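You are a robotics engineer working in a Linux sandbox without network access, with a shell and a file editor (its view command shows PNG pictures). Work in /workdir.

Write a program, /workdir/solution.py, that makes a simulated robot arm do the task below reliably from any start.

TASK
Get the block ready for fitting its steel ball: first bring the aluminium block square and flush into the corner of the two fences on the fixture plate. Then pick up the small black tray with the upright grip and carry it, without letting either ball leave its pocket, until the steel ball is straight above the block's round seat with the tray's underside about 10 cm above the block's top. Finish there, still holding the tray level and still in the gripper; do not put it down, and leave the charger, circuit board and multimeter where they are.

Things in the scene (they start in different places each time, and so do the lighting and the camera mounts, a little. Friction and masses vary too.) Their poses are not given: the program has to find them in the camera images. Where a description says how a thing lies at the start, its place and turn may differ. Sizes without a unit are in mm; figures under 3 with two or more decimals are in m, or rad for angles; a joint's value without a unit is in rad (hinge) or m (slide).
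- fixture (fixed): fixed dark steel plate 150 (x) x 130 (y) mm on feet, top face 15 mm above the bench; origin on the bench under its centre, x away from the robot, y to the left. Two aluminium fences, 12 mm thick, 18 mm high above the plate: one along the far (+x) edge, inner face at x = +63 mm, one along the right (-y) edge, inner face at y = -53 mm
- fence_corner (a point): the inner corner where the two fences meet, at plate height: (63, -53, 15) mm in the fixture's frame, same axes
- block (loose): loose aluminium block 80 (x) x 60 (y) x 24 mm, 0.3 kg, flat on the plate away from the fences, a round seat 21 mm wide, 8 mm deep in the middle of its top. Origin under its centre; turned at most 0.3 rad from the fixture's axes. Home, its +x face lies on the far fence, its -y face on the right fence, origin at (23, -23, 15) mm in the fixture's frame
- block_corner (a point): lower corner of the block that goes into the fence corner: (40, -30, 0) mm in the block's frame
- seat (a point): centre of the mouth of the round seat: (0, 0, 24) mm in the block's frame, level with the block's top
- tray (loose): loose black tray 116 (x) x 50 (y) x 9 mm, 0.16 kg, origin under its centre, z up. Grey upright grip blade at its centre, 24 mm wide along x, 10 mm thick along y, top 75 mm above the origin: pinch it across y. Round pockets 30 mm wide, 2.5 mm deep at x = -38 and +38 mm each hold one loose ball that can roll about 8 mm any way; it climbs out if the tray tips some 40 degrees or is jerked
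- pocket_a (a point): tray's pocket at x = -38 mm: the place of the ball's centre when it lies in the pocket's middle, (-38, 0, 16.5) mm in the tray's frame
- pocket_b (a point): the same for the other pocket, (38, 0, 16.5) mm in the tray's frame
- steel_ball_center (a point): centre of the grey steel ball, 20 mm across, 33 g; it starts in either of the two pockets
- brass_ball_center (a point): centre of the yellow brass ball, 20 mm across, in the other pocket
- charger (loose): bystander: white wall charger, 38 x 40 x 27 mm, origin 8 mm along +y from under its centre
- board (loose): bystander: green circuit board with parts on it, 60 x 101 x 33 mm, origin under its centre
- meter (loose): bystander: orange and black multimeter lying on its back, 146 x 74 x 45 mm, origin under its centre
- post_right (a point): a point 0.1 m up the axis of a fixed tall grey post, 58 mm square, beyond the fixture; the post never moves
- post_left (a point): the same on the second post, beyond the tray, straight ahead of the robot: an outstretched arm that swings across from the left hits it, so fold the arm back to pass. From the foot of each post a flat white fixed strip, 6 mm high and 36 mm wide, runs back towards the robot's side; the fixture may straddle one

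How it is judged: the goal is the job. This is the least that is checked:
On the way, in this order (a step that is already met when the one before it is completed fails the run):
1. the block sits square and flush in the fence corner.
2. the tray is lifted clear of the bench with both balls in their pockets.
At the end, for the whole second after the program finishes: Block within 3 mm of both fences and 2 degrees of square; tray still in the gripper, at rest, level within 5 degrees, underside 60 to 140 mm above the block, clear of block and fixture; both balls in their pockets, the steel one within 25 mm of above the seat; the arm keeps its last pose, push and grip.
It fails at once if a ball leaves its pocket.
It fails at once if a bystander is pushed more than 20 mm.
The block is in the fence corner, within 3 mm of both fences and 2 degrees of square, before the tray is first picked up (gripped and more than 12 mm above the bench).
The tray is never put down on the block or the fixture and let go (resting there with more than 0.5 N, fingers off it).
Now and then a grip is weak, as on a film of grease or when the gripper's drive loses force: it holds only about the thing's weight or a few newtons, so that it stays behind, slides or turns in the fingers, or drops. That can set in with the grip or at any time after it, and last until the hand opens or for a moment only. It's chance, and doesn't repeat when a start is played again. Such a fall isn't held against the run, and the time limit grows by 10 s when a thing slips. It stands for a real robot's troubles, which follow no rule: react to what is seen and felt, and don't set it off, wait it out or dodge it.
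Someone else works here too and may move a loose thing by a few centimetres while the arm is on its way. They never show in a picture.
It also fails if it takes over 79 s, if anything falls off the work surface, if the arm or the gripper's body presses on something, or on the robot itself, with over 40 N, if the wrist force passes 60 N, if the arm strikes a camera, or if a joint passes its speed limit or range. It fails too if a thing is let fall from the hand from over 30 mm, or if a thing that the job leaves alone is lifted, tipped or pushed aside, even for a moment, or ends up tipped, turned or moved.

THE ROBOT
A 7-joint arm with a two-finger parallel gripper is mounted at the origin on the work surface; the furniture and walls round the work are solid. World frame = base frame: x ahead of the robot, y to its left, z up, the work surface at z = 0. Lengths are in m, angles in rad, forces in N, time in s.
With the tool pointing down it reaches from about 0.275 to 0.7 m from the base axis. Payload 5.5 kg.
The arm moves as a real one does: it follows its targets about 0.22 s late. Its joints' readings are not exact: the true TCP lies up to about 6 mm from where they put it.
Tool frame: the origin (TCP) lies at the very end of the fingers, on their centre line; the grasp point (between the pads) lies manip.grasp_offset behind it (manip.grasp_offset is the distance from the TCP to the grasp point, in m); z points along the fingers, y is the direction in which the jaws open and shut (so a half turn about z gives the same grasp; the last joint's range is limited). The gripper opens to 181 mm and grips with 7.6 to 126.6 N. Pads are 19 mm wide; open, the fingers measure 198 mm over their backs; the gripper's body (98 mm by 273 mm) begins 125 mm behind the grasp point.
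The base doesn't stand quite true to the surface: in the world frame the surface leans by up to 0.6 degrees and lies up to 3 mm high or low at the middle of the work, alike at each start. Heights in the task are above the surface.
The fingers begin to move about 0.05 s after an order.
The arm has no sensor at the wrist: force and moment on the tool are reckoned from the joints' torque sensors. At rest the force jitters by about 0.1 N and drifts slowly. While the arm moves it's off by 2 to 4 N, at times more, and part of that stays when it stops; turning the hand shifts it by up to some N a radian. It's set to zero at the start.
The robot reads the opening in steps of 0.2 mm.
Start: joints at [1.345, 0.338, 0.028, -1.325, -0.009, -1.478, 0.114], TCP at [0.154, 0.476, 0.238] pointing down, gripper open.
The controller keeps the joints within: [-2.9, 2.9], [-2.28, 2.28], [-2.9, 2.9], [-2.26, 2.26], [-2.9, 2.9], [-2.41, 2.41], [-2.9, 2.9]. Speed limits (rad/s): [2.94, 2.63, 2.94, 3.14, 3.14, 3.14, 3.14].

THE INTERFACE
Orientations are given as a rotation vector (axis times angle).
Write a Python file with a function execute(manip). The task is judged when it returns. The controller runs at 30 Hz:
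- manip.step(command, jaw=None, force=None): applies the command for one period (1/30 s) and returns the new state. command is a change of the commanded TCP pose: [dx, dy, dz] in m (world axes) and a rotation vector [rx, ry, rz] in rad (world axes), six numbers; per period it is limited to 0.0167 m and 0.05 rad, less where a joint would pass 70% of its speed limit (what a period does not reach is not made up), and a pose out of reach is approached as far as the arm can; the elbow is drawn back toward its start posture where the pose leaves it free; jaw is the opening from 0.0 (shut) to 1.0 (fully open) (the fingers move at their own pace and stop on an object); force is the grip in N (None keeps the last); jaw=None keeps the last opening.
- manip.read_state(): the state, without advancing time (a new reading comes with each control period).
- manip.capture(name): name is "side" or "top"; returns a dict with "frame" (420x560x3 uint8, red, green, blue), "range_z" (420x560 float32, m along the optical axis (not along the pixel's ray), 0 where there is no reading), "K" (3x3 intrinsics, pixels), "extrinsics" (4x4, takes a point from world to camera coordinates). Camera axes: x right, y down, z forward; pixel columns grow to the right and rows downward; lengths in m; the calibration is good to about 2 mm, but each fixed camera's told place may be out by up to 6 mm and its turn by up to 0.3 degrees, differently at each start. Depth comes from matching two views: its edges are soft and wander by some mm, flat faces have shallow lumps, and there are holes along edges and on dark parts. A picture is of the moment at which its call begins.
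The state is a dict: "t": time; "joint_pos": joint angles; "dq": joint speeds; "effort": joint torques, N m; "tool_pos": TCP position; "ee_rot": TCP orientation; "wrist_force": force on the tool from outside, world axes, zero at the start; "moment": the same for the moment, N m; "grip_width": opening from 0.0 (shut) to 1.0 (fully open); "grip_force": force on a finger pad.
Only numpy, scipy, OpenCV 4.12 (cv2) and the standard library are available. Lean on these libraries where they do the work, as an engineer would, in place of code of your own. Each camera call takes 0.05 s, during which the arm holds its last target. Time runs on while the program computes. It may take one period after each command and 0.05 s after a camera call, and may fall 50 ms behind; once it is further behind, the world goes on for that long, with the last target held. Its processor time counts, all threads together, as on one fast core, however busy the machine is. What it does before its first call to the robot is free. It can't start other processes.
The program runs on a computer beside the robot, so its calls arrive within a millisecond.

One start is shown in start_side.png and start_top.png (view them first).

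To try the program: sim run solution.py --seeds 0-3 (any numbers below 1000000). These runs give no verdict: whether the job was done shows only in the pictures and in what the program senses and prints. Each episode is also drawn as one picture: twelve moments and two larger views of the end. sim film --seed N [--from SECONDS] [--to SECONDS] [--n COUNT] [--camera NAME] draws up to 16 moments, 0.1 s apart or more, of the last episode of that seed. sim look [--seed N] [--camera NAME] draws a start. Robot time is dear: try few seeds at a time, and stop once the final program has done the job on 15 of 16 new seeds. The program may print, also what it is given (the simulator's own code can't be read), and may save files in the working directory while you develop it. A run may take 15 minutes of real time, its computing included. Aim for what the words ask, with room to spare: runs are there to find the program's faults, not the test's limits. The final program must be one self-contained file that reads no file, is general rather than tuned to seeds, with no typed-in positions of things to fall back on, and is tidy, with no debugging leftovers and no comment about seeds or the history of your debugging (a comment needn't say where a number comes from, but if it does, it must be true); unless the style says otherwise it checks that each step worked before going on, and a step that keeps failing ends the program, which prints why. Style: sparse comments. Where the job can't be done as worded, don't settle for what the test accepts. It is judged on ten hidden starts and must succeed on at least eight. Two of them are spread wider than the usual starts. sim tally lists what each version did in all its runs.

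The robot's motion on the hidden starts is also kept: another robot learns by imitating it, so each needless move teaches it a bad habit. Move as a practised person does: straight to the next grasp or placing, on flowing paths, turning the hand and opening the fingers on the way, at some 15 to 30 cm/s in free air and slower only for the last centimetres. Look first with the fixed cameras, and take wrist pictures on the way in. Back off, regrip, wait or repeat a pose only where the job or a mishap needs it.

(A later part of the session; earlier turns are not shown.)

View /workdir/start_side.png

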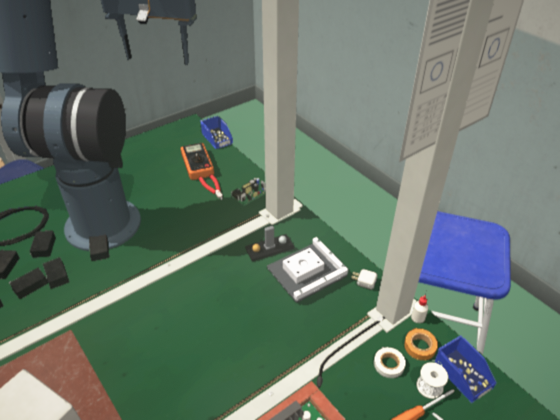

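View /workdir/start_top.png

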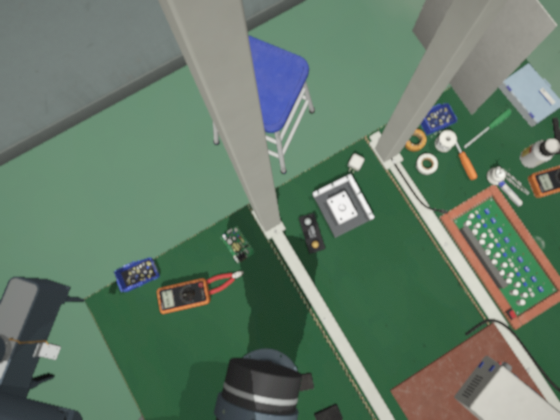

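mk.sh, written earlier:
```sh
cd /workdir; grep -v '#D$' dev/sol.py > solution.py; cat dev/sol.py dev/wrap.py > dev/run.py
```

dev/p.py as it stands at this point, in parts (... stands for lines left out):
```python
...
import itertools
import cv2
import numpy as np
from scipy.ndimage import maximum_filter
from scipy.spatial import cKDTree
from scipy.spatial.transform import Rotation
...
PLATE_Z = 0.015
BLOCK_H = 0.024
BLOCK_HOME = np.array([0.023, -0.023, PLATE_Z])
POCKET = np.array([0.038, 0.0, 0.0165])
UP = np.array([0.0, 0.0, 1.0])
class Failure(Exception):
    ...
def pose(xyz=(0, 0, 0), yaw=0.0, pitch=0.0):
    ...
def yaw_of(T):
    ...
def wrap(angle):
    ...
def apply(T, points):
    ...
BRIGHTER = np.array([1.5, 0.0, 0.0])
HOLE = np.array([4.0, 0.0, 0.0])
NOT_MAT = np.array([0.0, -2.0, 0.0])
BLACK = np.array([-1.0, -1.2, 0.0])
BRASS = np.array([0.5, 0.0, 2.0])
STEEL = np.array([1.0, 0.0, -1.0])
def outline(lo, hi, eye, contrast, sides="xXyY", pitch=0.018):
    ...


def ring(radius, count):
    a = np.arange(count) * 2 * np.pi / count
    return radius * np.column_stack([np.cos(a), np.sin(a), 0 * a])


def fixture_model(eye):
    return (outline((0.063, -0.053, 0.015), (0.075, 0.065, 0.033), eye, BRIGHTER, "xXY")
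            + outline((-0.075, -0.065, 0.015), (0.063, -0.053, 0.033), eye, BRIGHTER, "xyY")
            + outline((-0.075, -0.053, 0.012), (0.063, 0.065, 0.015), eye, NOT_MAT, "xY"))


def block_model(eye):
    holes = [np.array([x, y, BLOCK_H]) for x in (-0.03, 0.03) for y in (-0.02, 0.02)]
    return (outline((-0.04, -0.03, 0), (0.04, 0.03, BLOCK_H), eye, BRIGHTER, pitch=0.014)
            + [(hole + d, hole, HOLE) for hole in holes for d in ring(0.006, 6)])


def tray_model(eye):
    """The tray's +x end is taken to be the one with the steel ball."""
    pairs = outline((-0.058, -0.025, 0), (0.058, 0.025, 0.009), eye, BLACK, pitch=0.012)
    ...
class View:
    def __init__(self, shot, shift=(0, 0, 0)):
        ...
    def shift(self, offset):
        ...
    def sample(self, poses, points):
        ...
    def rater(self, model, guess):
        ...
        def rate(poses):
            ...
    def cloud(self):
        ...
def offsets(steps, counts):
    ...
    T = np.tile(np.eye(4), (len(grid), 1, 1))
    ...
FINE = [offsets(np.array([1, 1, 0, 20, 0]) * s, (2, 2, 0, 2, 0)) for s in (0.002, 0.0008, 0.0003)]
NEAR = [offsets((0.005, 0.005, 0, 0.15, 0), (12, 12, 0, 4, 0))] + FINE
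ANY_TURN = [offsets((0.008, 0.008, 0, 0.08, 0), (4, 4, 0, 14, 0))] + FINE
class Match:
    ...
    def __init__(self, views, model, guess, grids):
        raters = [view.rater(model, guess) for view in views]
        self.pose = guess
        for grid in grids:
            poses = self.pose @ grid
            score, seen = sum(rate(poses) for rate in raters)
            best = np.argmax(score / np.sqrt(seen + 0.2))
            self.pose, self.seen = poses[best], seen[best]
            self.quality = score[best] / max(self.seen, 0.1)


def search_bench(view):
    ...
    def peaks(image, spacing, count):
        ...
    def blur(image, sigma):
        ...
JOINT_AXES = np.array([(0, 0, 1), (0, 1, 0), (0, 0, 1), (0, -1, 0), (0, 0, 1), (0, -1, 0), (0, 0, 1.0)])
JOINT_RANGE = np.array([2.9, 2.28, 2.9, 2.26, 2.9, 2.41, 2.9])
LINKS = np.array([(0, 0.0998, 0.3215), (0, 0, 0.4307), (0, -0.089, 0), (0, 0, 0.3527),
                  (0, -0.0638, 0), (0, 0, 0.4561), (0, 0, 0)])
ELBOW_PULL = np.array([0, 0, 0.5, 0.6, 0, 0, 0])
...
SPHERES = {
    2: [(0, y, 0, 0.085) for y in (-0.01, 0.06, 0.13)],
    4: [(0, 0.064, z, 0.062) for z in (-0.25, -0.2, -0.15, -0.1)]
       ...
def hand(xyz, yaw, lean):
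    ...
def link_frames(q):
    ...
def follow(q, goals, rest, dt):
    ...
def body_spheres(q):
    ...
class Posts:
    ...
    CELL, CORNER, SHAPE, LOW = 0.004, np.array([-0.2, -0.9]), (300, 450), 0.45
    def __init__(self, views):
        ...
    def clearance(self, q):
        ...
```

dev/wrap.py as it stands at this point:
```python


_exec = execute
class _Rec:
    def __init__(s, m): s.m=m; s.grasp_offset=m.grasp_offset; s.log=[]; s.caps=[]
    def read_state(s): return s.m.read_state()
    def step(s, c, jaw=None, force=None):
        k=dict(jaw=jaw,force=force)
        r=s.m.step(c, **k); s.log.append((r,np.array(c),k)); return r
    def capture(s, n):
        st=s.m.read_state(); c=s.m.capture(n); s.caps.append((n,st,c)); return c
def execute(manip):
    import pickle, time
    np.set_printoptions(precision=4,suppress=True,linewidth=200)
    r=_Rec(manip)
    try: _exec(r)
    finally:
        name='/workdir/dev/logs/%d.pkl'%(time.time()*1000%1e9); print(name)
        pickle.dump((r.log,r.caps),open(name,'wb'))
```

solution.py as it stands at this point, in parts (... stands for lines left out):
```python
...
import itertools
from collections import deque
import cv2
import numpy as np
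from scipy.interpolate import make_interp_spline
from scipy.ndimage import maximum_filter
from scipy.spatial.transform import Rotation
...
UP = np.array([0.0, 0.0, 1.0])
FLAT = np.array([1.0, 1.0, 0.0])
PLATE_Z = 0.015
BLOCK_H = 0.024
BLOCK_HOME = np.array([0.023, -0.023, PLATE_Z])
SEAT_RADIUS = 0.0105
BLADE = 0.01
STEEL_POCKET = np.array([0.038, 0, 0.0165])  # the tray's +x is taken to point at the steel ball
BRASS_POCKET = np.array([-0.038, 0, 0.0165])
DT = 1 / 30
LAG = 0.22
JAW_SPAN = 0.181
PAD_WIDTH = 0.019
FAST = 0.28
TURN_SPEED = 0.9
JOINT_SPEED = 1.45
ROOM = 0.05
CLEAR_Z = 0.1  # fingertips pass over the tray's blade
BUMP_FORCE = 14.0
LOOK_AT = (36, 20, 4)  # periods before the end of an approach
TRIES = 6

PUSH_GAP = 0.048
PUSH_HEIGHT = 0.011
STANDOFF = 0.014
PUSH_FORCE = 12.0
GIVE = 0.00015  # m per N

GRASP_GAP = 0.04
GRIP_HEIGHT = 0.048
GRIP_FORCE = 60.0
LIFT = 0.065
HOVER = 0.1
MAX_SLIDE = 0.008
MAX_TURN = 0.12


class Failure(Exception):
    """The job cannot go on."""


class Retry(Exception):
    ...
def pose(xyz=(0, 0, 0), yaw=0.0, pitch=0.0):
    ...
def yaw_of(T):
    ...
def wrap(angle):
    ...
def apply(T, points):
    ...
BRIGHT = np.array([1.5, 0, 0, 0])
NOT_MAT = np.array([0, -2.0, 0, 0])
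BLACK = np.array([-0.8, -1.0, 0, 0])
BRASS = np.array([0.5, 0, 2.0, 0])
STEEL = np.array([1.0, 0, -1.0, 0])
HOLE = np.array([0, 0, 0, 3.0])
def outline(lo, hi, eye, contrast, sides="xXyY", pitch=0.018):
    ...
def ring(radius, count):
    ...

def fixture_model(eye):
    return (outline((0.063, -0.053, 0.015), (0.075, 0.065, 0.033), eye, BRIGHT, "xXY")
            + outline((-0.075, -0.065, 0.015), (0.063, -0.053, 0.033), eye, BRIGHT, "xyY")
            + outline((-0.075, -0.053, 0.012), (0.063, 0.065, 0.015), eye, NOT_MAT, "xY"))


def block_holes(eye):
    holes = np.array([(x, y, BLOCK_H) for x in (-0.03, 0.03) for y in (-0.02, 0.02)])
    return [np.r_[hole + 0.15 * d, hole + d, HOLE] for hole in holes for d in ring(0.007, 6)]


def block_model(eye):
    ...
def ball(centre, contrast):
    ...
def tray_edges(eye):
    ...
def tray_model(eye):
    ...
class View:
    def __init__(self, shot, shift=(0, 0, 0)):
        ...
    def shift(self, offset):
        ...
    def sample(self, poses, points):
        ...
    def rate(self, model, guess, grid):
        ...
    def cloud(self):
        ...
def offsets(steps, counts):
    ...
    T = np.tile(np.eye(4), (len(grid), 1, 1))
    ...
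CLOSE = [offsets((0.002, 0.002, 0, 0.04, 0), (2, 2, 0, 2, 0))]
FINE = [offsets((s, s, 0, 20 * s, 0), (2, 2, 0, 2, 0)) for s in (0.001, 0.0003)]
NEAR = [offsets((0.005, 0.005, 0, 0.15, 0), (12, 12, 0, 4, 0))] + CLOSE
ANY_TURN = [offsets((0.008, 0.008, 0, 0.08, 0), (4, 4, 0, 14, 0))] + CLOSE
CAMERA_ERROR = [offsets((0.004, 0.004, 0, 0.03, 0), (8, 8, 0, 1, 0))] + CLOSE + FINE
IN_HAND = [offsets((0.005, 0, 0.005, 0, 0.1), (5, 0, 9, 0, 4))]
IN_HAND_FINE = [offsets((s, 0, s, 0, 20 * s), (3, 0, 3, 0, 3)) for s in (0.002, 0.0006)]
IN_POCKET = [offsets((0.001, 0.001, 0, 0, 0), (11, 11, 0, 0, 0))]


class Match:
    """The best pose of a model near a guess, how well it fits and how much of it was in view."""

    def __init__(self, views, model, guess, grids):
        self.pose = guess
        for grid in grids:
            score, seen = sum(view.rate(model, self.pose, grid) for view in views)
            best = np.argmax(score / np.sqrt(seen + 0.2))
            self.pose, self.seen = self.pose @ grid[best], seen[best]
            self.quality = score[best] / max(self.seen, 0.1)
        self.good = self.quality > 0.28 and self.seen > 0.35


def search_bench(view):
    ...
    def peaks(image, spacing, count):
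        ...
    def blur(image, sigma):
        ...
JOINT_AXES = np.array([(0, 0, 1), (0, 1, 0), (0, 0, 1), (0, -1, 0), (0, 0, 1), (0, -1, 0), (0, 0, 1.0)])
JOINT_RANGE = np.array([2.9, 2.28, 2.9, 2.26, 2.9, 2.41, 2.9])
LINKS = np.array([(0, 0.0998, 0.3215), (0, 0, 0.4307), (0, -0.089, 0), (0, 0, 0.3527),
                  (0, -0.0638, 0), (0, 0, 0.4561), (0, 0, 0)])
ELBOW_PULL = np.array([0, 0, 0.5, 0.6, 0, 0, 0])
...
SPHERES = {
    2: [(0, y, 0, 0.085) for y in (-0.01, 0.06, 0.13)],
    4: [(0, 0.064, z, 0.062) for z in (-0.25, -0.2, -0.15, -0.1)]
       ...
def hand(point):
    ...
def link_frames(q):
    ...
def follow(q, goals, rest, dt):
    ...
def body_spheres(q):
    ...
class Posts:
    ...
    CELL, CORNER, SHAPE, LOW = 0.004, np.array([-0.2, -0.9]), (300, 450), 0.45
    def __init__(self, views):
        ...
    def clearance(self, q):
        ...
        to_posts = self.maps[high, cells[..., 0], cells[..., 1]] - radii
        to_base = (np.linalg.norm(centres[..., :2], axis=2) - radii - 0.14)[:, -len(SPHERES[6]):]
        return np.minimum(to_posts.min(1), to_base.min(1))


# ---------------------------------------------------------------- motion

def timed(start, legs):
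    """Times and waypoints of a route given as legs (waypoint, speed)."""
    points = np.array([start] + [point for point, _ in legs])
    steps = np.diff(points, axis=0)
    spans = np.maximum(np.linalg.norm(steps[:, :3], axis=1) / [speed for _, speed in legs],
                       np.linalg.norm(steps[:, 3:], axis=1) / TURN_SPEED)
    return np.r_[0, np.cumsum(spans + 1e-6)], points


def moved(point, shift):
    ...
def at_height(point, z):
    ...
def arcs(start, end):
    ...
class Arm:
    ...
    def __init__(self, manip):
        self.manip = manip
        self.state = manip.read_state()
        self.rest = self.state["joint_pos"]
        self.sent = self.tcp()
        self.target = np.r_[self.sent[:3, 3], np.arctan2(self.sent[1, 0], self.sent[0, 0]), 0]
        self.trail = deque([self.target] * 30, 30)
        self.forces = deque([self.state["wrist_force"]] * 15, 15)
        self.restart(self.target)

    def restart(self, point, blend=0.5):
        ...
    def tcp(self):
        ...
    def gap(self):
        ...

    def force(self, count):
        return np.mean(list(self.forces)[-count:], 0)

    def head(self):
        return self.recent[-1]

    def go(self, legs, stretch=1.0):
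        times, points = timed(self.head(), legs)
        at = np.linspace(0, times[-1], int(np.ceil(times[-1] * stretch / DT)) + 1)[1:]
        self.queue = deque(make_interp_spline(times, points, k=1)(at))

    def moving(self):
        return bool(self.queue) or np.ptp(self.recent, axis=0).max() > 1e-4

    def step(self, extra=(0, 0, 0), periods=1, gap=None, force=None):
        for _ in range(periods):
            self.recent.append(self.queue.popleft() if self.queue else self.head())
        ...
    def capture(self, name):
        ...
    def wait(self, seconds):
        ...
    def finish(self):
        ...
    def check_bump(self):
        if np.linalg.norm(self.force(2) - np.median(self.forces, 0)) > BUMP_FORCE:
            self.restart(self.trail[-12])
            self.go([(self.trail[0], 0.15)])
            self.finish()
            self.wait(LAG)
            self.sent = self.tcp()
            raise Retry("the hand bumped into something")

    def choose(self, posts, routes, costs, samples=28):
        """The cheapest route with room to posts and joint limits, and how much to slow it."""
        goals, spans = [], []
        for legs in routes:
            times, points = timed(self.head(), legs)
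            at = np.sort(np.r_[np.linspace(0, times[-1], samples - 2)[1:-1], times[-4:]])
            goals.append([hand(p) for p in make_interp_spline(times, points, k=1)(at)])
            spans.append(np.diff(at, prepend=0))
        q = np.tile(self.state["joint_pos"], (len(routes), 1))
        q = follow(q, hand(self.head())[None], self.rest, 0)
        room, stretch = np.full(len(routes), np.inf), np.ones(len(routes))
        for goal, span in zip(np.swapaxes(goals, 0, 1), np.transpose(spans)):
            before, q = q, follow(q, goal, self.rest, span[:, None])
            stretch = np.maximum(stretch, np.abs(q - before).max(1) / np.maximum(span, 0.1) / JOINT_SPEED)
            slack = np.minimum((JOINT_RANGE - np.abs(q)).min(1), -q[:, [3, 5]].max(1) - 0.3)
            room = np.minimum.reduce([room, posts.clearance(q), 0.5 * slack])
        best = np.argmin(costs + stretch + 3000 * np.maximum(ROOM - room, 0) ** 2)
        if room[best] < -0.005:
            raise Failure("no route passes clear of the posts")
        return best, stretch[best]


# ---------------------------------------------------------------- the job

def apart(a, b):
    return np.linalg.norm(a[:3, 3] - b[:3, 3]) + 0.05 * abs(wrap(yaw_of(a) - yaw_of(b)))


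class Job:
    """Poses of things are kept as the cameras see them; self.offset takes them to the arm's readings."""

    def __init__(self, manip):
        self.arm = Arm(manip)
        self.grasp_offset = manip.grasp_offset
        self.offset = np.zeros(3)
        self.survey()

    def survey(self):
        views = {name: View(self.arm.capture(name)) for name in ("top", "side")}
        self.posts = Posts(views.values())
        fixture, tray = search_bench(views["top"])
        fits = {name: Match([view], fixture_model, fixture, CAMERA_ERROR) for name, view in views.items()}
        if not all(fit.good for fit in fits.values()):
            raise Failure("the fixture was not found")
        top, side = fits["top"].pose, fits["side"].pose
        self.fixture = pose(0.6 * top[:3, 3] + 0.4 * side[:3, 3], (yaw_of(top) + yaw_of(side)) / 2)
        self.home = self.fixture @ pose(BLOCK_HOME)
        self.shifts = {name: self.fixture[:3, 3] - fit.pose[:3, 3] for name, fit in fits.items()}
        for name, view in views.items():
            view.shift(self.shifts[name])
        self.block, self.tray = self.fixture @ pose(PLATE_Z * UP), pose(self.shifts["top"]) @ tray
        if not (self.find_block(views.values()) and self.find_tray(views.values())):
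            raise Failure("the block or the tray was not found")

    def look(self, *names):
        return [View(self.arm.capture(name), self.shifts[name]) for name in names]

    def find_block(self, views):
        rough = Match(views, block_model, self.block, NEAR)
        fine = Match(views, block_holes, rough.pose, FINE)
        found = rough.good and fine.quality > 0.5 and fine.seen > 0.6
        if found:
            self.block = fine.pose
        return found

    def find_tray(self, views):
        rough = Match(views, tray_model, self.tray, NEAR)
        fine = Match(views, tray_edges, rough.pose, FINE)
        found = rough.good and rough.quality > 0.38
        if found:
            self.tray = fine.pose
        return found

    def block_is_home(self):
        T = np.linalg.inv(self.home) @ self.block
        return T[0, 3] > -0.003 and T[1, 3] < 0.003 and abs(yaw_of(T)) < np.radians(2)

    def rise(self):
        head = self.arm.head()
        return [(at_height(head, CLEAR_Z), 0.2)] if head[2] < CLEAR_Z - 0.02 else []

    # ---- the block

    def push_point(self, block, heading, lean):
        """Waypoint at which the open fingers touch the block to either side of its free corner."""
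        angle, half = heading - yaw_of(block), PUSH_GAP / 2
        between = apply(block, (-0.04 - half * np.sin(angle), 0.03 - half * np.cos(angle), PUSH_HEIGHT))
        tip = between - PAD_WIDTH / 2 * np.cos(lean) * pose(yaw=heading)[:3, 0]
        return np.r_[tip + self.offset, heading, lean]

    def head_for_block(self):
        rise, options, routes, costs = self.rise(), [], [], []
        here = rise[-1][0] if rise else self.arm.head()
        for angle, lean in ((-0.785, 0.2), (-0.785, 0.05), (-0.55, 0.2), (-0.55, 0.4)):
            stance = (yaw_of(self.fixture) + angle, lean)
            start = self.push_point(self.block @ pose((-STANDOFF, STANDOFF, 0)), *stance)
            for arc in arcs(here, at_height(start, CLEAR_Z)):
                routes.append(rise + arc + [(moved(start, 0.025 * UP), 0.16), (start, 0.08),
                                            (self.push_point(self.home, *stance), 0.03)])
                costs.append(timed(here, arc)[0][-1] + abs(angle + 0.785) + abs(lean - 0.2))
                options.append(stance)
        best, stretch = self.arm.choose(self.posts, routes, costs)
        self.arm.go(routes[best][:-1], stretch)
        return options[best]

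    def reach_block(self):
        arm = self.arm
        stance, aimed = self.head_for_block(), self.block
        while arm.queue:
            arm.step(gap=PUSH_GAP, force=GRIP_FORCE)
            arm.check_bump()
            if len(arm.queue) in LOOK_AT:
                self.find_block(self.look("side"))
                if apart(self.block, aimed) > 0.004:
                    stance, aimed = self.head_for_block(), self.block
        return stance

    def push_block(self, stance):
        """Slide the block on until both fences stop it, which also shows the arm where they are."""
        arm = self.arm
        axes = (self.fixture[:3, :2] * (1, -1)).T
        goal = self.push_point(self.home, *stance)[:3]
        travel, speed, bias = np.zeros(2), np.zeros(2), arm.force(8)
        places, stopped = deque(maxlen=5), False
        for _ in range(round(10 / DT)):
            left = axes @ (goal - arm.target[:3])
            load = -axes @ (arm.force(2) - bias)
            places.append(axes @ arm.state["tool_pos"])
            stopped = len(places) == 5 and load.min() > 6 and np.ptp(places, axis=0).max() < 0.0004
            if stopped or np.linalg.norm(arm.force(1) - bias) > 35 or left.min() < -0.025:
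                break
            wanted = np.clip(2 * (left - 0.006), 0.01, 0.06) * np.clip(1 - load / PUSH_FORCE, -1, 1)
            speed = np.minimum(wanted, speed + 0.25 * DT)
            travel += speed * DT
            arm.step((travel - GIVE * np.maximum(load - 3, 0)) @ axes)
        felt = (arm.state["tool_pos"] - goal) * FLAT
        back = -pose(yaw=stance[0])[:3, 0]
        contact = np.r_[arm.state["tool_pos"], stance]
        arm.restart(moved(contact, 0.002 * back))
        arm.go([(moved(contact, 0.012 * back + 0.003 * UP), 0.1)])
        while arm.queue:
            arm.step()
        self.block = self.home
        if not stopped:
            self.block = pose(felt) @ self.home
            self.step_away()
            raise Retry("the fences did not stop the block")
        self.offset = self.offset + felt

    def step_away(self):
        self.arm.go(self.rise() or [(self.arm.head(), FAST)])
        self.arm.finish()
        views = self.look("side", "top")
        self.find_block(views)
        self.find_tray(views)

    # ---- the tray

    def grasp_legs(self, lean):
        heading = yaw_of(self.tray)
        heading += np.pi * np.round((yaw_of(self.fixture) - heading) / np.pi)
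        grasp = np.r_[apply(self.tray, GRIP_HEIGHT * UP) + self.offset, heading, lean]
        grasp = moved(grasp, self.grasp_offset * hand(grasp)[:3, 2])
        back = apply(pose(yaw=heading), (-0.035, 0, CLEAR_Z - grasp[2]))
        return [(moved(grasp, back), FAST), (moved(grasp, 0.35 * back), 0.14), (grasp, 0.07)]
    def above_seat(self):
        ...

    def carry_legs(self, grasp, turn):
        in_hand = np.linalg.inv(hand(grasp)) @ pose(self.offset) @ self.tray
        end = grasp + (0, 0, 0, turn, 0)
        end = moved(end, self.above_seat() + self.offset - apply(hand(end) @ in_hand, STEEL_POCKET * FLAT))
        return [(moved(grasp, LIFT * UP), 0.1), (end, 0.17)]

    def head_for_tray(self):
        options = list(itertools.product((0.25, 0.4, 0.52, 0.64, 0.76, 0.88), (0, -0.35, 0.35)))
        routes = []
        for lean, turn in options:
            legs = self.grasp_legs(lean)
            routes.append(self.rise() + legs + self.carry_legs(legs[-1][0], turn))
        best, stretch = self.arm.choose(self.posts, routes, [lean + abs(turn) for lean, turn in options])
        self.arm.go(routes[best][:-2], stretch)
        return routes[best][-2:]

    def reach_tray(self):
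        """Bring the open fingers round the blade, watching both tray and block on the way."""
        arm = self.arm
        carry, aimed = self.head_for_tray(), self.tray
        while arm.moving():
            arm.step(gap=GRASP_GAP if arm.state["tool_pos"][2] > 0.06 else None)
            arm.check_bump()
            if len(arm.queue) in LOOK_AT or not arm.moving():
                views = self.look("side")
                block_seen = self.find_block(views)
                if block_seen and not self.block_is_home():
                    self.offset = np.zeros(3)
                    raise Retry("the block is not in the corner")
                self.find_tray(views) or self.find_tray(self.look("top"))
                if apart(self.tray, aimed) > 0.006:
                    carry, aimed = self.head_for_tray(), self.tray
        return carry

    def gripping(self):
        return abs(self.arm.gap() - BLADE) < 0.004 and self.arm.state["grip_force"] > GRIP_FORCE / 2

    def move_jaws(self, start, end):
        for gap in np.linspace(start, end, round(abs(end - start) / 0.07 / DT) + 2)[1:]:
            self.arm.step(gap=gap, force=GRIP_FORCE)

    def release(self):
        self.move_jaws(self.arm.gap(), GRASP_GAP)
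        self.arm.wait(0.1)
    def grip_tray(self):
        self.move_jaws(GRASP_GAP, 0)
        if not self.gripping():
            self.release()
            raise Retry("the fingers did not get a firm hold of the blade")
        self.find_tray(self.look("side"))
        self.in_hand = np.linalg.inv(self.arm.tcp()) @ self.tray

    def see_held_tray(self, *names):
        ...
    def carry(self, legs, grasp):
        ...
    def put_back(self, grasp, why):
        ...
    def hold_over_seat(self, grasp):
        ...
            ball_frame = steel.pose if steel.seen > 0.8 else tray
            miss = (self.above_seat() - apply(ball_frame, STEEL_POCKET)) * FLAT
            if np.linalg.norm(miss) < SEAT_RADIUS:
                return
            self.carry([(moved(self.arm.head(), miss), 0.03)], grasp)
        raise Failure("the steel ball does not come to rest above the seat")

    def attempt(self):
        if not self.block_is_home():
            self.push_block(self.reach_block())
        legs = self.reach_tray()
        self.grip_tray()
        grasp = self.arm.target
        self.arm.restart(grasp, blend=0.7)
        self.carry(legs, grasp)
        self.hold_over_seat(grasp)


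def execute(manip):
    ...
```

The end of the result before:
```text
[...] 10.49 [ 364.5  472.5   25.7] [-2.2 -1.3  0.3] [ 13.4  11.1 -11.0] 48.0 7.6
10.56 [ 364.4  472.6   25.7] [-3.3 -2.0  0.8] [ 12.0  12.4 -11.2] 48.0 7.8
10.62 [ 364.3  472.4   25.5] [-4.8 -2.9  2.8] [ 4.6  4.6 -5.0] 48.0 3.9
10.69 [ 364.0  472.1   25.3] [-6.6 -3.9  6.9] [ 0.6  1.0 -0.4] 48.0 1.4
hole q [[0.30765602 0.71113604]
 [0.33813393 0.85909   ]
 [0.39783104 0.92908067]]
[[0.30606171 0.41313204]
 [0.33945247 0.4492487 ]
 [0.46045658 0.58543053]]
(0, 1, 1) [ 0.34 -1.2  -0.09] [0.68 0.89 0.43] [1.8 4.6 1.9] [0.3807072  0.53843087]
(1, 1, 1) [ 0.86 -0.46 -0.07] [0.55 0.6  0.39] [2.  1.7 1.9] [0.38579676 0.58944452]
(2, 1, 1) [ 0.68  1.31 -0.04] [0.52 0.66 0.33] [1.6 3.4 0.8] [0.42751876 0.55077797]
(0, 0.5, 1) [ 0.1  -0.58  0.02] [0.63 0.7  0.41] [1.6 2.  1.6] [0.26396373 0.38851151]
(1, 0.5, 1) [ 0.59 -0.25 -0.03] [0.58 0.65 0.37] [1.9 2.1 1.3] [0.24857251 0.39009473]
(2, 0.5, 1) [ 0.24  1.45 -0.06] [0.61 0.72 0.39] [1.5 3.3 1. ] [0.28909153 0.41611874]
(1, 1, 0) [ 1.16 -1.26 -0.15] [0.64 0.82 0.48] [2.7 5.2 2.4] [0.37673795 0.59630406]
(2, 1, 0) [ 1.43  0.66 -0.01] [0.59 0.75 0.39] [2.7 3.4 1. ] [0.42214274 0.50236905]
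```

```bash
cd /workdir; python3 - <<'E'
s=open('dev/sol.py').read()
def rep(a,b,new):
    global s
    i=s.index(a);j=s.index(b,i);s=s[:i]+new+s[j:]
def sub(a,b):
    global s
    assert s.count(a)==1,(a,s.count(a));s=s.replace(a,b)
rep("def fixture_model","def block_holes",'''def fixture_model(eye):
    pairs = outline((-0.075, -0.053, 0.012), (0.063, 0.065, PLATE_Z), eye, NOT_MAT, "xY")
    # a fence's side may look like its top or like the plate, so both its edges are tried
    for z in (PLATE_Z, 0.033):
        pairs += outline((0.063, -0.053, z), (0.075, 0.065, 0.033), eye, 0.8 * BRIGHT, "xXY", 0.022)
        pairs += outline((-0.075, -0.065, z), (0.063, -0.053, 0.033), eye, 0.8 * BRIGHT, "xyY", 0.022)
    return pairs


''')
sub("IN_POCKET =","""UNMOVED = [offsets((0.002, 0.002, 0, 0.03, 0), (2, 2, 0, 1, 0))]
UNSLIPPED = [offsets((0.002, 0, 0.002, 0, 0.025), (2, 0, 2, 0, 2))]
IN_POCKET =""")
sub('''            best = np.argmax(score / np.sqrt(seen + 0.2))
            self.pose, self.seen = self.pose @ grid[best], seen[best]
''','''            merit = score / np.sqrt(seen + 0.2)
            best = np.argmax(merit)
            self.pose, self.seen, self.merit = self.pose @ grid[best], seen[best], merit[best]
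''')
sub('''        self.good = self.quality > 0.28 and self.seen > 0.35
''','''        self.good = self.quality > 0.28 and self.seen > 0.2

    def beats(self, other):
        return self.good and self.merit > other.merit + 0.08
''')
rep("    def go(self, legs","    def moving",'''    def go(self, legs, stretch=1.0):
        times, points = timed(self.head(), legs, stretch)
        at = np.linspace(0, times[-1], int(np.ceil(times[-1] / DT)) + 1)[1:]
        self.queue = deque(make_interp_spline(times, points, k=1)(at))

''')
sub("def timed(start, legs):","def timed(start, legs, stretch=1.0):")
sub("np.cumsum(spans + 1e-6)","np.cumsum(spans * stretch + 1e-6)")
sub('''        if np.linalg.norm(self.force(2) - np.median''','''        if self.state["t"] < self.pressing_until:
            return
        if np.linalg.norm(self.force(2) - np.median''')
sub("        self.restart(self.target)\n\n    def restart","        self.pressing_until = 0.0\n        self.restart(self.target)\n\n    def restart")
rep("    def choose(","# ---------------------------------------------------------------- the job",'''    def choose(self, posts, routes, costs, samples=28):
        """The cheapest route with room to posts and joint limits, and how much to slow each leg."""
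        goals, spans, leg_of = [], [], []
        for legs in routes:
            times, points = timed(self.head(), legs)
            at = np.sort(np.r_[np.linspace(0, times[-1], samples - 2)[1:-1], times[-4:]])
            goals.append([hand(p) for p in make_interp_spline(times, points, k=1)(at)])
            spans.append(np.diff(at, prepend=0))
            leg_of.append(np.searchsorted(times[1:], at))
        q = np.tile(self.state["joint_pos"], (len(routes), 1))
        q = follow(q, hand(self.head())[None], self.rest, 0)
        room, haste = np.full(len(routes), np.inf), []
        for goal, span in zip(np.swapaxes(goals, 0, 1), np.transpose(spans)):
            before, q = q, follow(q, goal, self.rest, span[:, None])
            haste.append(np.maximum(np.abs(q - before).max(1) / np.maximum(span, 0.08) / JOINT_SPEED, 1))
            slack = np.minimum((JOINT_RANGE - np.abs(q)).min(1), -q[:, [3, 5]].max(1) - 0.3)
            room = np.minimum.reduce([room, posts.clearance(q), 0.5 * slack])
        haste = np.transpose(haste)
        best = np.argmin(costs + haste.max(1) + 3000 * np.maximum(ROOM - room, 0) ** 2)
        print('choose', best, room[best].round(3), haste[best].max().round(2))  #D
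        if room[best] < -0.005:
            raise Failure("no route passes clear of the posts")
        stretch = np.ones(len(routes[best]))
        np.maximum.at(stretch, leg_of[best], haste[best])
        return best, stretch


''')
sub("routes[best][:-1], stretch)","routes[best][:-1], stretch[:-1])")
rep("    def survey(self):","    def block_is_home",'''    def survey(self):
        views = {name: View(self.arm.capture(name)) for name in ("top", "side")}
        self.posts = Posts(views.values())
        fixture, tray = search_bench(views["top"])
        fits = {name: Match([view], fixture_model, fixture, CAMERA_ERROR) for name, view in views.items()}
        if not all(fit.good for fit in fits.values()):
            raise Failure("the fixture was not found")
        top, side = fits["top"].pose, fits["side"].pose
        self.fixture = pose(0.6 * top[:3, 3] + 0.4 * side[:3, 3], (yaw_of(top) + yaw_of(side)) / 2)
        self.home = self.fixture @ pose(BLOCK_HOME)
        # each camera is shifted so that it sees the fixture where both together put it
        self.shifts = {name: self.fixture[:3, 3] - fit.pose[:3, 3] for name, fit in fits.items()}
        for name, view in views.items():
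            view.shift(self.shifts[name])
        self.block, self.tray = self.fixture @ pose(PLATE_Z * UP), pose(self.shifts["top"]) @ tray
        if not (self.find_block(views.values()) and self.find_tray(views.values())):
            raise Failure("the block or the tray was not found")
        print('shifts', self.shifts, self.fixture[:2,3], self.tray[:2,3])  #D

    def look(self, *names):
        return [View(self.arm.capture(name), self.shifts[name]) for name in names]

    def look_at_tray(self, where):
        """The side view, and the top view too if the hand hides much of the tray."""
        views = self.look("side")
        if Match(views, tray_edges, where(), [np.eye(4)[None]]).seen < 0.5:
            views += self.look("top")
        return views

    def find_block(self, views):
        rough = Match(views, block_model, self.block, NEAR)
        fine = Match(views, block_holes, rough.pose, FINE)
        found = rough.good and fine.quality > 0.4 and fine.seen > 0.6
        d=np.linalg.inv(self.home)@fine.pose;print('%.2f'%self.arm.state['t'], 'B q %.2f %.2f seen %.2f moved %.1f'%(rough.quality, fine.quality, fine.seen, apart(fine.pose,self.block)*1e3), (d[:2,3]*1e3).round(1), np.degrees(yaw_of(d)).round(1))  #D
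        if found:
            self.block = fine.pose
        return found

    def find_tray(self, views):
        """Take a new pose for the tray if it has moved or is in better view than before."""
        rough = Match(views, tray_model, self.tray, NEAR)
        fine = Match(views, tray_edges, rough.pose, FINE)
        shifted = rough.beats(Match(views, tray_model, self.tray, UNMOVED))
        d=np.linalg.inv(self.tray)@fine.pose;print('%.2f'%self.arm.state['t'], 'T q %.2f %.2f seen %.2f gain %.2f'%(rough.quality, fine.quality, fine.seen, rough.merit-Match(views, tray_model, self.tray, UNMOVED).merit), (d[:2,3]*1e3).round(1), np.degrees(yaw_of(d)).round(1))  #D
        found = rough.quality > 0.33 and rough.seen > 0.45
        if found and (shifted or fine.seen > self.tray_seen):
            self.tray, self.tray_seen = fine.pose, fine.seen
        return found

''')
sub("        self.offset = np.zeros(3)\n        self.survey()","        self.offset = np.zeros(3)\n        self.tray_seen = 0.0\n        self.survey()")
sub("T[0, 3] > -0.003 and T[1, 3] < 0.003 and abs(yaw_of(T)) < np.radians(2)","T[0, 3] > -0.0025 and T[1, 3] < 0.0025 and abs(yaw_of(T)) < np.radians(1.7)")
rep("    def push_block","    # ---- the tray",'''    def push_block(self, stance):
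        """Lay the block against the right fence, then slide it along until the far one stops it."""
        arm = self.arm
        axes = (self.fixture[:3, :2] * (1, -1)).T
        goal = self.push_point(self.home, *stance)[:3]
        travel, speed, bias = np.zeros(2), np.zeros(2), arm.force(8)
        places, on_fence, in_corner = deque(maxlen=5), False, False
        for _ in range(round(10 / DT)):
            left = axes @ (goal - arm.target[:3])
            load = -axes @ (arm.force(2) - bias)
            places.append(axes @ arm.state["tool_pos"])
            stalled = (np.ptp(places, axis=0) < 0.0005) & (load > 0.65 * PUSH_FORCE) & (left < 0.02)
            in_corner = on_fence and stalled[0]
            on_fence = on_fence or stalled[1]
            if in_corner or np.linalg.norm(arm.force(1) - bias) > 35 or left.min() < -0.025:
                break
            wanted = np.clip(2.5 * (left - 0.006), 0.012, 0.06)
            if not on_fence:
                wanted[0] = np.clip(2.5 * (left[0] - SLIDE_IN), 0, 0.06)
            speed = np.minimum(wanted * np.clip(1 - load / PUSH_FORCE, -1, 1), speed + 0.25 * DT)
            travel += speed * DT
            arm.step((travel - GIVE * np.maximum(load - 3, 0)) @ axes)
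        felt = (arm.state["tool_pos"] - goal) * FLAT
        print('%.2f'%arm.state['t'],'felt', axes@felt, load, in_corner)  #D
        self.back_off(stance)
        if not in_corner:
            self.block = pose(felt) @ self.home
            arm.go(self.rise())
            arm.finish()
            self.find_block(self.look("side"))
            raise Retry("the fences did not stop the block where expected")
        self.block, self.offset = self.home, self.offset + felt

    def back_off(self, stance):
        arm = self.arm
        contact, back = np.r_[arm.state["tool_pos"], stance], -pose(yaw=stance[0])[:3, 0]
        arm.pressing_until = arm.state["t"] + 1.1
        arm.restart(moved(contact, 0.003 * back))
        arm.go([(moved(contact, 0.015 * back + 0.003 * UP), 0.1)])
        while arm.queue:
            arm.step()

''')
sub("PUSH_FORCE = 12.0","SLIDE_IN = 0.016\nPUSH_FORCE = np.array([14.0, 8.0])  # against the far and the right fence")
rep("    def head_for_tray","    def gripping",'''    def head_for_tray(self):
        options = list(itertools.product((0.25, 0.4, 0.52, 0.64, 0.76, 0.88), (0, -0.35, 0.35)))
        routes = []
        for lean, turn in options:
            legs = self.grasp_legs(lean)
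            grasp = legs[-1][0]
            way = apply(pose(yaw=-grasp[3]), (self.arm.head() - grasp)[:3])
            astride = abs(way[1]) < 0.01 and np.linalg.norm(way) < 0.08
            legs = [(self.arm.head(), FAST), (grasp, 0.08)] if astride else self.rise() + legs
            routes.append(legs + self.carry_legs(grasp, turn))
        best, stretch = self.arm.choose(self.posts, routes, [lean + abs(turn) for lean, turn in options])
        self.arm.go(routes[best][:-2], stretch[:-2])
        return routes[best][-2:]

    def reach_tray(self):
        """Bring the open fingers round the blade, watching both tray and block on the way."""
        arm = self.arm
        carry, aimed = self.head_for_tray(), self.tray
        while arm.moving():
            off_block = arm.state["t"] > arm.pressing_until - 0.3
            arm.step(gap=GRASP_GAP if off_block else None)
            arm.check_bump()
            if off_block and len(arm.queue) in LOOK_AT or not arm.moving():
                views = self.look_at_tray(lambda: self.tray)
                if self.find_block(views[:1]) and not self.block_is_home():
                    self.offset = np.zeros(3)
                    raise Retry("the block is not in the corner")
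                self.find_tray(views)
                if apart(self.tray, aimed) > 0.004:
                    carry, aimed = self.head_for_tray(), self.tray
        return carry

''')
rep('        self.find_tray(self.look("side"))\n        self.in_hand',"    def attempt",'''        # the jaws have centred the blade; what else the cameras show now counts as not slipped
        self.in_hand = np.linalg.inv(hand(self.arm.target)) @ pose(self.offset) @ self.tray
        self.in_hand = self.in_hand @ pose(yaw=-np.arcsin(self.in_hand[1, 0]) * self.in_hand[1, 1])
        self.in_hand[1, 3] = 0
        views = self.look_at_tray(self.held_tray)
        seen = Match(views, tray_edges, self.held_tray(), SETTLED)
        print('grip', (np.linalg.inv(self.held_tray())@seen.pose)[:3,3]*1e3, seen.quality, seen.seen)  #D
        self.in_hand = self.in_hand @ np.linalg.inv(self.held_tray()) @ seen.pose

    def held_tray(self):
        return pose(-self.offset) @ self.arm.tcp() @ self.in_hand

    def slip(self, views):
        """The tray's change of pose in the fingers, or None if it has kept its place."""
        held = self.held_tray()
        rough = Match(views, tray_model, held, IN_HAND)
        fine = Match(views, tray_edges, rough.pose, IN_HAND_FINE)
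        change = np.linalg.inv(held) @ fine.pose
        print('%.2f'%self.arm.state['t'], 'H z %.3f q %.2f seen %.2f gain %.2f'%(held[2,3],rough.quality, rough.seen, fine.merit-Match(views, tray_edges, held, UNSLIPPED).merit), (change[:3,3]*1e3).round(1), np.degrees(change[0,2]).round(1), '%.1f %.1f'%(self.arm.state['grip_force'], self.arm.gap()*1e3))  #D
        return change if fine.beats(Match(views, tray_edges, held, UNSLIPPED)) else None

    def carry(self, legs, grasp):
        """Move the tray along the legs; if it slips, put it back for a fresh grip."""
        arm = self.arm
        arm.go(legs)
        for count in itertools.count(1):
            arm.step()
            if not self.gripping():
                self.put_back(grasp, "the grip on the tray gave way")
            if not arm.moving():
                return
            if count % 10 == 4 and count > 4 and self.slip(self.look("side")) is not None:
                self.put_back(grasp, "the tray slipped in the fingers")

    def lower_tray(self, grasp):
        """Take the tray back to where it stood, for as long as it stays between the fingers."""
        arm = self.arm
        while arm.gap() > BLADE / 2:
            change = self.slip(self.look("side", "top"))
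            if change is not None:
                self.in_hand = self.in_hand @ change
            tray = self.held_tray()
            tilt = np.arcsin(tray[0, 2] * np.cos(grasp[3]) + tray[1, 2] * np.sin(grasp[3]))
            down = np.r_[grasp[:4], arm.target[4] + np.clip(tilt, -0.2, 0.2)]
            corners = apply(hand(down) @ self.in_hand, [(-0.058, 0, 0), (0.058, 0, 0)])
            down[2] += 0.001 - corners[:, 2].min()
            if np.linalg.norm(arm.head()[:2] - grasp[:2]) > 0.01:
                arm.go([(moved(down, LIFT * UP), 0.17)])
                while arm.queue and arm.gap() > BLADE / 2:
                    arm.step()
                continue
            height = arm.state["tool_pos"][2] - down[2]
            if height < 0.003:
                arm.restart(arm.target)
            else:
                arm.go([(moved(down, min(height, 0.015) * UP), 0.12), (down, 0.05)])
            while arm.moving() and arm.gap() > BLADE / 2:
                arm.step()
            return

    def put_back(self, grasp, why):
        arm = self.arm
        print('%.2f'%arm.state['t'], 'put back', why, arm.gap(), arm.state['grip_force'])  #D
        arm.queue.clear()
        self.lower_tray(grasp)
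        arm.queue.clear()
        self.tray, self.tray_seen = pose(self.held_tray()[:3, 3] * FLAT, yaw_of(self.held_tray())), 0.0
        arm.finish()
        arm.wait(LAG)
        self.release()
        arm.restart(arm.target)
        views = self.look("side", "top")
        if not self.find_tray(views):
            self.tray = search_bench(views[0])[1]
            if not self.find_tray(views):
                raise Failure(why + ", and the tray is not to be seen upright on the bench")
        raise Retry(why)

    def hold_over_seat(self, grasp):
        for _ in range(TRIES):
            self.arm.wait(LAG)
            views = self.look("side", "top")
            if not self.gripping() or self.slip(views) is not None:
                self.put_back(grasp, "the tray slipped in the fingers")
            if self.find_block(views[:1]) and apart(self.block, self.home) > 0.007:
                self.put_back(grasp, "the block has left the corner")
            tray = self.held_tray()
            steel, brass = (Match(views, lambda eye: ball(*kind), tray, IN_POCKET)
                            for kind in ((STEEL_POCKET, STEEL), (BRASS_POCKET, BRASS)))
            if any(fit.seen > 0.8 and not fit.good for fit in (steel, brass)):
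                raise Failure("a ball is not in its pocket")
            miss = (self.above_seat() - apply(steel.pose if steel.seen > 0.8 else tray, STEEL_POCKET)) * FLAT
            print('balls %.2f %.2f %.2f %.2f'%(steel.quality, steel.seen, brass.quality, brass.seen), 'miss', miss, (self.above_seat() - apply(tray, STEEL_POCKET)))  #D
            if np.linalg.norm(miss) < SEAT_RADIUS:
                return
            self.carry([(moved(self.arm.head(), miss), 0.03)], grasp)
        raise Failure("the steel ball does not come to rest above the seat")

''')
sub("IN_POCKET =","SETTLED = [offsets((0.001, 0.001, 0, 0, 0), (6, 6, 0, 0, 0))]\nIN_POCKET =")
sub("MAX_SLIDE = 0.008\nMAX_TURN = 0.12\n","")
# the jaws square the tray to the hand, which is already headed along it
sub("""        self.in_hand = self.in_hand @ pose(yaw=-np.arcsin(self.in_hand[1, 0]) * self.in_hand[1, 1])
""","")
sub("def look_at_tray(self, where):","def look_at_tray(self):")
sub("where(), [","self.tray, [");sub("look_at_tray(lambda: self.tray)","look_at_tray()");sub("look_at_tray(self.held_tray)","look_at_tray()")
open('dev/sol.py','w').write(s)
w=open('dev/wrap.py').read()
w=w.replace("s.caps.append((n,st,c)); return c","s.caps.append((n,st,c)); return c").replace("pickle.dump((r.log,r.caps),open(name,'wb'))","pickle.dump((r.log,[(n,s,dict(c,range_z=c['range_z'].astype(np.float16))) for n,s,c in r.caps[:50]]),open(name,'wb'))")
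open('dev/wrap.py','w').write(w)
E
sh dev/mk.sh; cd dev;  OMP_NUM_THREADS=1 python3 fake.py > f.txt; wc -l f.txt; for k in "7 -r" "18 -r" 5 16; do sort -n -k$k f.txt | head -3;echo; done; cd ..; sim run dev/run.py --seeds 1-3
```

```text
104 f.txt
89 T 6.2 cl  36 v 0.52 lim 0.19 q6 -0.44 | T 2.3 cl  50 v 0.39 lim 0.38 q6 -0.49 | T 2.6 cl  41 v 0.18 lim 0.38 q6 -0.80 push -0.55 0.40 lean 0.25 turn -0.35
75 T 6.5 cl  47 v 0.52 lim 0.24 q6 -0.75 | T 2.2 cl  50 v 0.14 lim 0.59 q6 -0.75 | T 2.5 cl  48 v 0.12 lim 0.60 q6 -0.75 push -0.79 0.20 lean 0.25 turn 0.00
44 T 6.6 cl  49 v 0.51 lim 0.23 q6 -0.76 | T 2.6 cl  54 v 0.33 lim 0.45 q6 -0.77 | T 2.3 cl  54 v 0.15 lim 0.45 q6 -0.85 push -0.79 0.20 lean 0.52 turn 0.00

98 T 6.5 cl  50 v 0.47 lim 0.24 q6 -0.71 | T 3.1 cl  32 v 0.48 lim 0.17 q6 -0.64 | T 2.4 cl  32 v 0.14 lim 0.18 q6 -0.85 push -0.55 0.20 lean 0.88 turn 0.00
78 T 6.0 cl  58 v 0.44 lim 0.25 q6 -0.71 | T 3.3 cl  22 v 0.48 lim 0.06 q6 -0.60 | T 2.7 cl  22 v 0.16 lim 0.07 q6 -0.81 push -0.79 0.20 lean 0.88 turn 0.00
52 T 5.8 cl  44 v 0.46 lim 0.24 q6 -0.72 | T 3.4 cl  38 v 0.48 lim 0.10 q6 -0.61 | T 2.3 cl  48 v 0.16 lim 0.11 q6 -0.89 push -0.79 0.20 lean 0.88 turn 0.00

2 T 6.3 cl  35 v 0.43 lim 0.25 q6 -0.70 | T 2.4 cl  48 v 0.45 lim 0.30 q6 -0.61 | T 2.2 cl  45 v 0.18 lim 0.31 q6 -0.61 push -0.79 0.20 lean 0.40 turn 0.00
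47 T 6.3 cl  36 v 0.43 lim 0.25 q6 -0.73 | T 2.6 cl  38 v 0.46 lim 0.37 q6 -0.76 | T 2.2 cl  56 v 0.16 lim 0.37 q6 -0.76 push -0.79 0.20 lean 0.52 turn 0.00
89 T 6.2 cl  36 v 0.52 lim 0.19 q6 -0.44 | T 2.3 cl  50 v 0.39 lim 0.38 q6 -0.49 | T 2.6 cl  41 v 0.18 lim 0.38 q6 -0.80 push -0.55 0.40 lean 0.25 turn -0.35

107 T 6.3 cl  47 v 0.43 lim 0.25 q6 -0.83 | T 2.6 cl  21 v 0.46 lim 0.10 q6 -0.51 | T 2.8 cl  21 v 0.18 lim 0.11 q6 -0.51 push -0.79 0.20 lean 0.64 turn 0.00
58 T 5.8 cl  40 v 0.43 lim 0.24 q6 -0.66 | T 2.9 cl  22 v 0.47 lim 0.22 q6 -0.62 | T 2.4 cl  35 v 0.13 lim 0.23 q6 -0.67 push -0.79 0.20 lean 0.64 turn 0.00
78 T 6.0 cl  58 v 0.44 lim 0.25 q6 -0.71 | T 3.3 cl  22 v 0.48 lim 0.06 q6 -0.60 | T 2.7 cl  22 v 0.16 lim 0.07 q6 -0.81 push -0.79 0.20 lean 0.88 turn 0.00

seed 1: ran (19.26 s, 0.24 s of it while the program computed)
  peaks (forces smoothed over 0.04 s; joint_speed as a share of its limit): {'wrist_N': 22.04, 'joint_speed': 0.46}
  printed:
    0.05 B q 0.60 0.68 seen 2.00 moved 21.4 [-29.6  35.6] -8.3
    0.05 T q 0.56 0.48 seen 2.00 gain 0.00 [0.7 0. ] -0.8
    shifts {'top': array([ 0.0025, -0.0048,  0.    ]), 'side': array([-0.0037,  0.0071,  0.    ])} [ 0.4516 -0.3466] [ 0.5427 -0.1132]
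    choose 0 0.059 1.0
    2.77 B q 0.75 0.94 seen 1.00 moved 0.0 [-29.6  35.6] -8.3
    3.36 B q 0.75 0.94 seen 1.00 moved 0.0 [-29.6  35.6] -8.3
    3.98 B q 0.75 0.94 seen 1.00 moved 0.0 [-29.6  35.6] -8.3
    9.96 felt [0.0072 0.0029] [9.3514 6.7951] True
    choose 15 0.047 1.38
    11.86 B q 0.64 0.95 seen 1.00 moved 1.0 [0.3 0.6] -0.3
    11.86 T q 0.58 0.50 seen 0.82 gain 0.00 [0.3 0. ] -0.3
    12.44 B q 0.64 0.95 seen 1.00 moved 0.0 [0.3 0.6] -0.3
    12.44 T q 0.61 0.53 seen 0.79 gain 0.00 [ 0.7 -0.3] -1.1
    13.06 B q 0.64 0.95 seen 1.00 moved 0.0 [0.3 0.6] -0.3
    13.06 T q 0.57 0.54 seen 0.56 gain 0.00 [ 0.  -0.6] 0.7
    13.69 B q 0.64 0.95 seen 1.00 moved 0.0 [0.3 0.6] -0.3
    13.69 T q 0.47 0.40 seen 1.06 gain 0.00 [-0.6  1.3] -0.3
    grip [ 1. -2. -0.] 0.39799566694668365 1.0294117647058822
    14.94 H z 0.003 q 0.43 seen 0.35 gain 0.02 [  2.9   0.  -15. ] -15.4 60.0 9.6
    15.36 H z 0.036 q 0.57 seen 0.20 gain 0.00 [-1.6 -0.  -6. ] -3.7 60.0 9.6
    15.78 H z 0.068 q 0.41 seen 0.20 gain -0.01 [-1.1  0.  12. ] 16.7 60.0 9.6
    16.19 H z 0.088 q 0.44 seen 0.28 gain 0.00 [ 0.1  0.  -5.4] -2.5 60.0 9.6
    16.61 H z 0.104 q 0.46 seen 0.37 gain 0.01 [ 0.6  0.  13. ] 18.7 60.0 9.6
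    17.02 H z 0.120 q 0.44 seen 0.43 gain 0.00 [-2.6  0.   5.5] 8.2 60.0 9.6
    17.44 H z 0.135 q 0.50 seen 0.43 gain 0.00 [-2.6  0.   5.5] 6.2 60.0 9.6
    17.91 H z 0.139 q 0.49 seen 1.28 gain 0.01 [-3.7  0.  -2.9] -4.6 60.0 9.6
    17.91 B q 0.58 0.94 seen 0.50 moved 0.3 [0.2 0.3] -0.3
    balls 0.75 2.00 0.63 0.83 miss [ 0.0009  0.0081 -0.    ] [-0.0018 -0.0001 -0.0167]
    Done: the block is in the corner and the steel ball is above its seat.
    /workdir/dev/logs/218667692.pkl
seed 2: ran (16.14 s, 0.24 s of it while the program computed)
  peaks (forces smoothed over 0.04 s; joint_speed as a share of its limit): {'wrist_N': 42.15, 'joint_speed': 0.37}
  printed:
    0.05 B q 0.55 0.55 seen 2.00 moved 26.3 [-30.8  33.1] -15.6
    0.05 T q 0.48 0.41 seen 2.00 gain 0.00 [1.3 0.7] 0.0
    shifts {'top': array([-0.0006,  0.0026,  0.    ]), 'side': array([ 0.0008, -0.0039,  0.    ])} [ 0.5149 -0.3016] [ 0.4741 -0.1796]
    choose 29 0.06 1.0
    2.71 B q 0.67 0.74 seen 1.00 moved 0.3 [-30.8  32.8] -15.6
    3.29 B q 0.64 0.70 seen 1.00 moved 0.0 [-30.8  32.8] -15.6
    3.91 B q 0.57 0.60 seen 1.00 moved 0.3 [-30.8  32.8] -15.2
    9.06 felt [0.0017 0.0005] [22.6849 14.405 ] True
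    choose 3 0.047 1.0
    10.12 B q 0.41 0.60 seen 1.00 moved 1.6 [0.3 1.3] -0.3
    10.12 T q 0.47 0.47 seen 0.53 gain 0.00 [-0.3  1.3] 0.0
    10.74 B q 0.48 0.65 seen 1.00 moved 0.6 [0.3 1. ] 0.0
    10.74 T q 0.44 0.39 seen 0.97 gain 0.00 [-0.  0.] -0.3
    11.32 B q 0.46 0.63 seen 1.00 moved 0.3 [0.3 1.3] 0.0
    11.32 T q 0.46 0.42 seen 0.76 gain -0.00 [-0.3 -0.3] -1.1
    grip [ 1.  1. -0.] 0.36364907979965205 0.7352941176470589
    12.53 H z 0.001 q 0.40 seen 0.76 gain 0.00 [-0.  -0.   0.6] 0.7 60.0 9.6
    12.94 H z 0.036 q 0.47 seen 0.78 gain 0.01 [-0.8 -0.   0.6] 0.7 60.0 9.6
    13.36 H z 0.074 q 0.42 seen 0.87 gain 0.00 [ 0.6 -0.   2.4] 0.0 60.0 9.6
    13.78 H z 0.104 q 0.44 seen 0.76 gain 0.00 [1.2 0.  2.6] -0.0 60.0 9.6
    14.19 H z 0.131 q 0.47 seen 0.72 gain 0.01 [0.8 0.  1.4] -0.0 60.0 9.6
    14.79 H z 0.140 q 0.53 seen 0.96 gain 0.01 [0.6 0.  1.4] 0.7 60.0 9.6
    14.79 B q 0.44 0.64 seen 1.00 moved 0.3 [0.3 1. ] 0.0
    balls 0.75 1.00 0.88 1.33 miss [-0.0074 -0.0028 -0.    ] [ 0.0009  0.0008 -0.0174]
    Done: the block is in the corner and the steel ball is above its seat.
    /workdir/dev/logs/218673641.pkl
seed 3: ran (19.09 s, 0.16 s of it while the program computed)
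  peaks (forces smoothed over 0.04 s; joint_speed as a share of its limit): {'wrist_N': 19.23, 'joint_speed': 0.43}
  printed:
    0.05 B q 0.56 0.69 seen 2.00 moved 32.8 [-44.7  27.9] -12.0
    0.05 T q 0.45 0.36 seen 2.00 gain 0.00 [ 1.6 -1.3] -0.0
    shifts {'top': array([0.0001, 0.0006, 0.    ]), 'side': array([-0.0002, -0.0008,  0.    ])} [ 0.5334 -0.3388] [ 0.5281 -0.1497]
    choose 1 0.041 1.0
    2.86 B q 0.70 0.95 seen 1.00 moved 1.0 [-43.8  27.7] -12.0
    3.44 B q 0.71 0.95 seen 1.00 moved 0.0 [-43.8  27.7] -12.0
    4.06 B q 0.71 0.95 seen 1.00 moved 0.0 [-43.8  27.7] -12.0
    8.54 felt [ 0.0017 -0.0047] [10.3374 13.1825] True
    choose 3 0.045 1.0
    9.72 B q 0.67 0.95 seen 1.00 moved 1.6 [1.3 0. ] -0.3
    9.72 T q 0.38 0.29 seen 1.00 gain 0.00 [-0.   1.1] -1.1
    10.36 B q 0.69 0.94 seen 1.00 moved 0.0 [1.3 0. ] -0.3
    10.36 T q 0.45 0.36 seen 1.09 gain -0.00 [0. 1.] 2.6
    10.97 B q 0.66 0.92 seen 1.00 moved 0.3 [1.3 0. ] -0.7
    10.97 T q 0.57 0.52 seen 0.88 gain -0.00 [-0.6 -1. ] -0.0
    11.56 B q 0.68 0.95 seen 1.00 moved 0.3 [1.3 0. ] -0.3
    11.56 T q 0.59 0.55 seen 0.74 gain 0.00 [-0.6 -1. ] 0.3
    grip [ 1. -2. -0.] 0.5375132975370988 0.6764705882352942
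    12.36 put back the grip on the tray gave way 0.009889742313647424 25.309480726718903
    12.47 H z 0.000 q 0.47 seen 1.20 gain 0.00 [-1.4  0.  -2. ] 2.3 7.4 9.9
    13.38 T q 0.46 0.41 seen 1.24 gain 0.00 [-0.3 -0.3] 0.8
    Trying again: the grip on the tray gave way
    choose 3 0.042 1.0
    13.96 B q 0.66 0.94 seen 1.00 moved 0.3 [1.3 0. ] -0.7
    13.96 T q 0.59 0.55 seen 0.74 gain -0.00 [-0.3  0. ] -0.8
    grip [-3. -3.  0.] 0.5134903765641726 0.7647058823529411
    15.16 H z 0.002 q 0.56 seen 0.83 gain 0.01 [1.4 0.  0. ] 1.6 60.0 9.6
    15.57 H z 0.036 q 0.53 seen 0.87 gain 0.01 [ 3.2 -0.   0.5] -0.9 60.0 9.6
    15.99 H z 0.072 q 0.54 seen 0.85 gain 0.01 [2.2 0.  2.2] 0.0 60.0 9.6
    16.41 H z 0.096 q 0.65 seen 0.83 gain 0.00 [2.  0.  2.4] 0.7 60.0 9.6
    16.82 H z 0.117 q 0.65 seen 0.74 gain 0.01 [-1.4  0.   5.6] 1.6 60.0 9.6
    17.24 H z 0.137 q 0.64 seen 0.72 gain 0.04 [-1.4  0.   7.8] -0.7 60.0 9.6
    17.74 H z 0.140 q 0.50 seen 1.20 gain 0.04 [-3.6 -0.   6.8] 4.4 60.0 9.6
    17.74 B q 0.60 0.88 seen 0.88 moved 0.8 [ 1.6 -0.4] -0.3
    balls 0.65 1.67 0.94 1.00 miss [-0.0005  0.0088 -0.    ] [ 0.0002  0.0039 -0.0175]
    Done: the block is in the corner and the steel ball is above its seat.
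    /workdir/dev/logs/218674969.pkl
seed 1 drawn, picture: /workdir/pics/film_12_1.png
seed 2 drawn, picture: /workdir/pics/film_12_2.png
seed 3 drawn, picture: /workdir/pics/film_12_3.png
3 run
```

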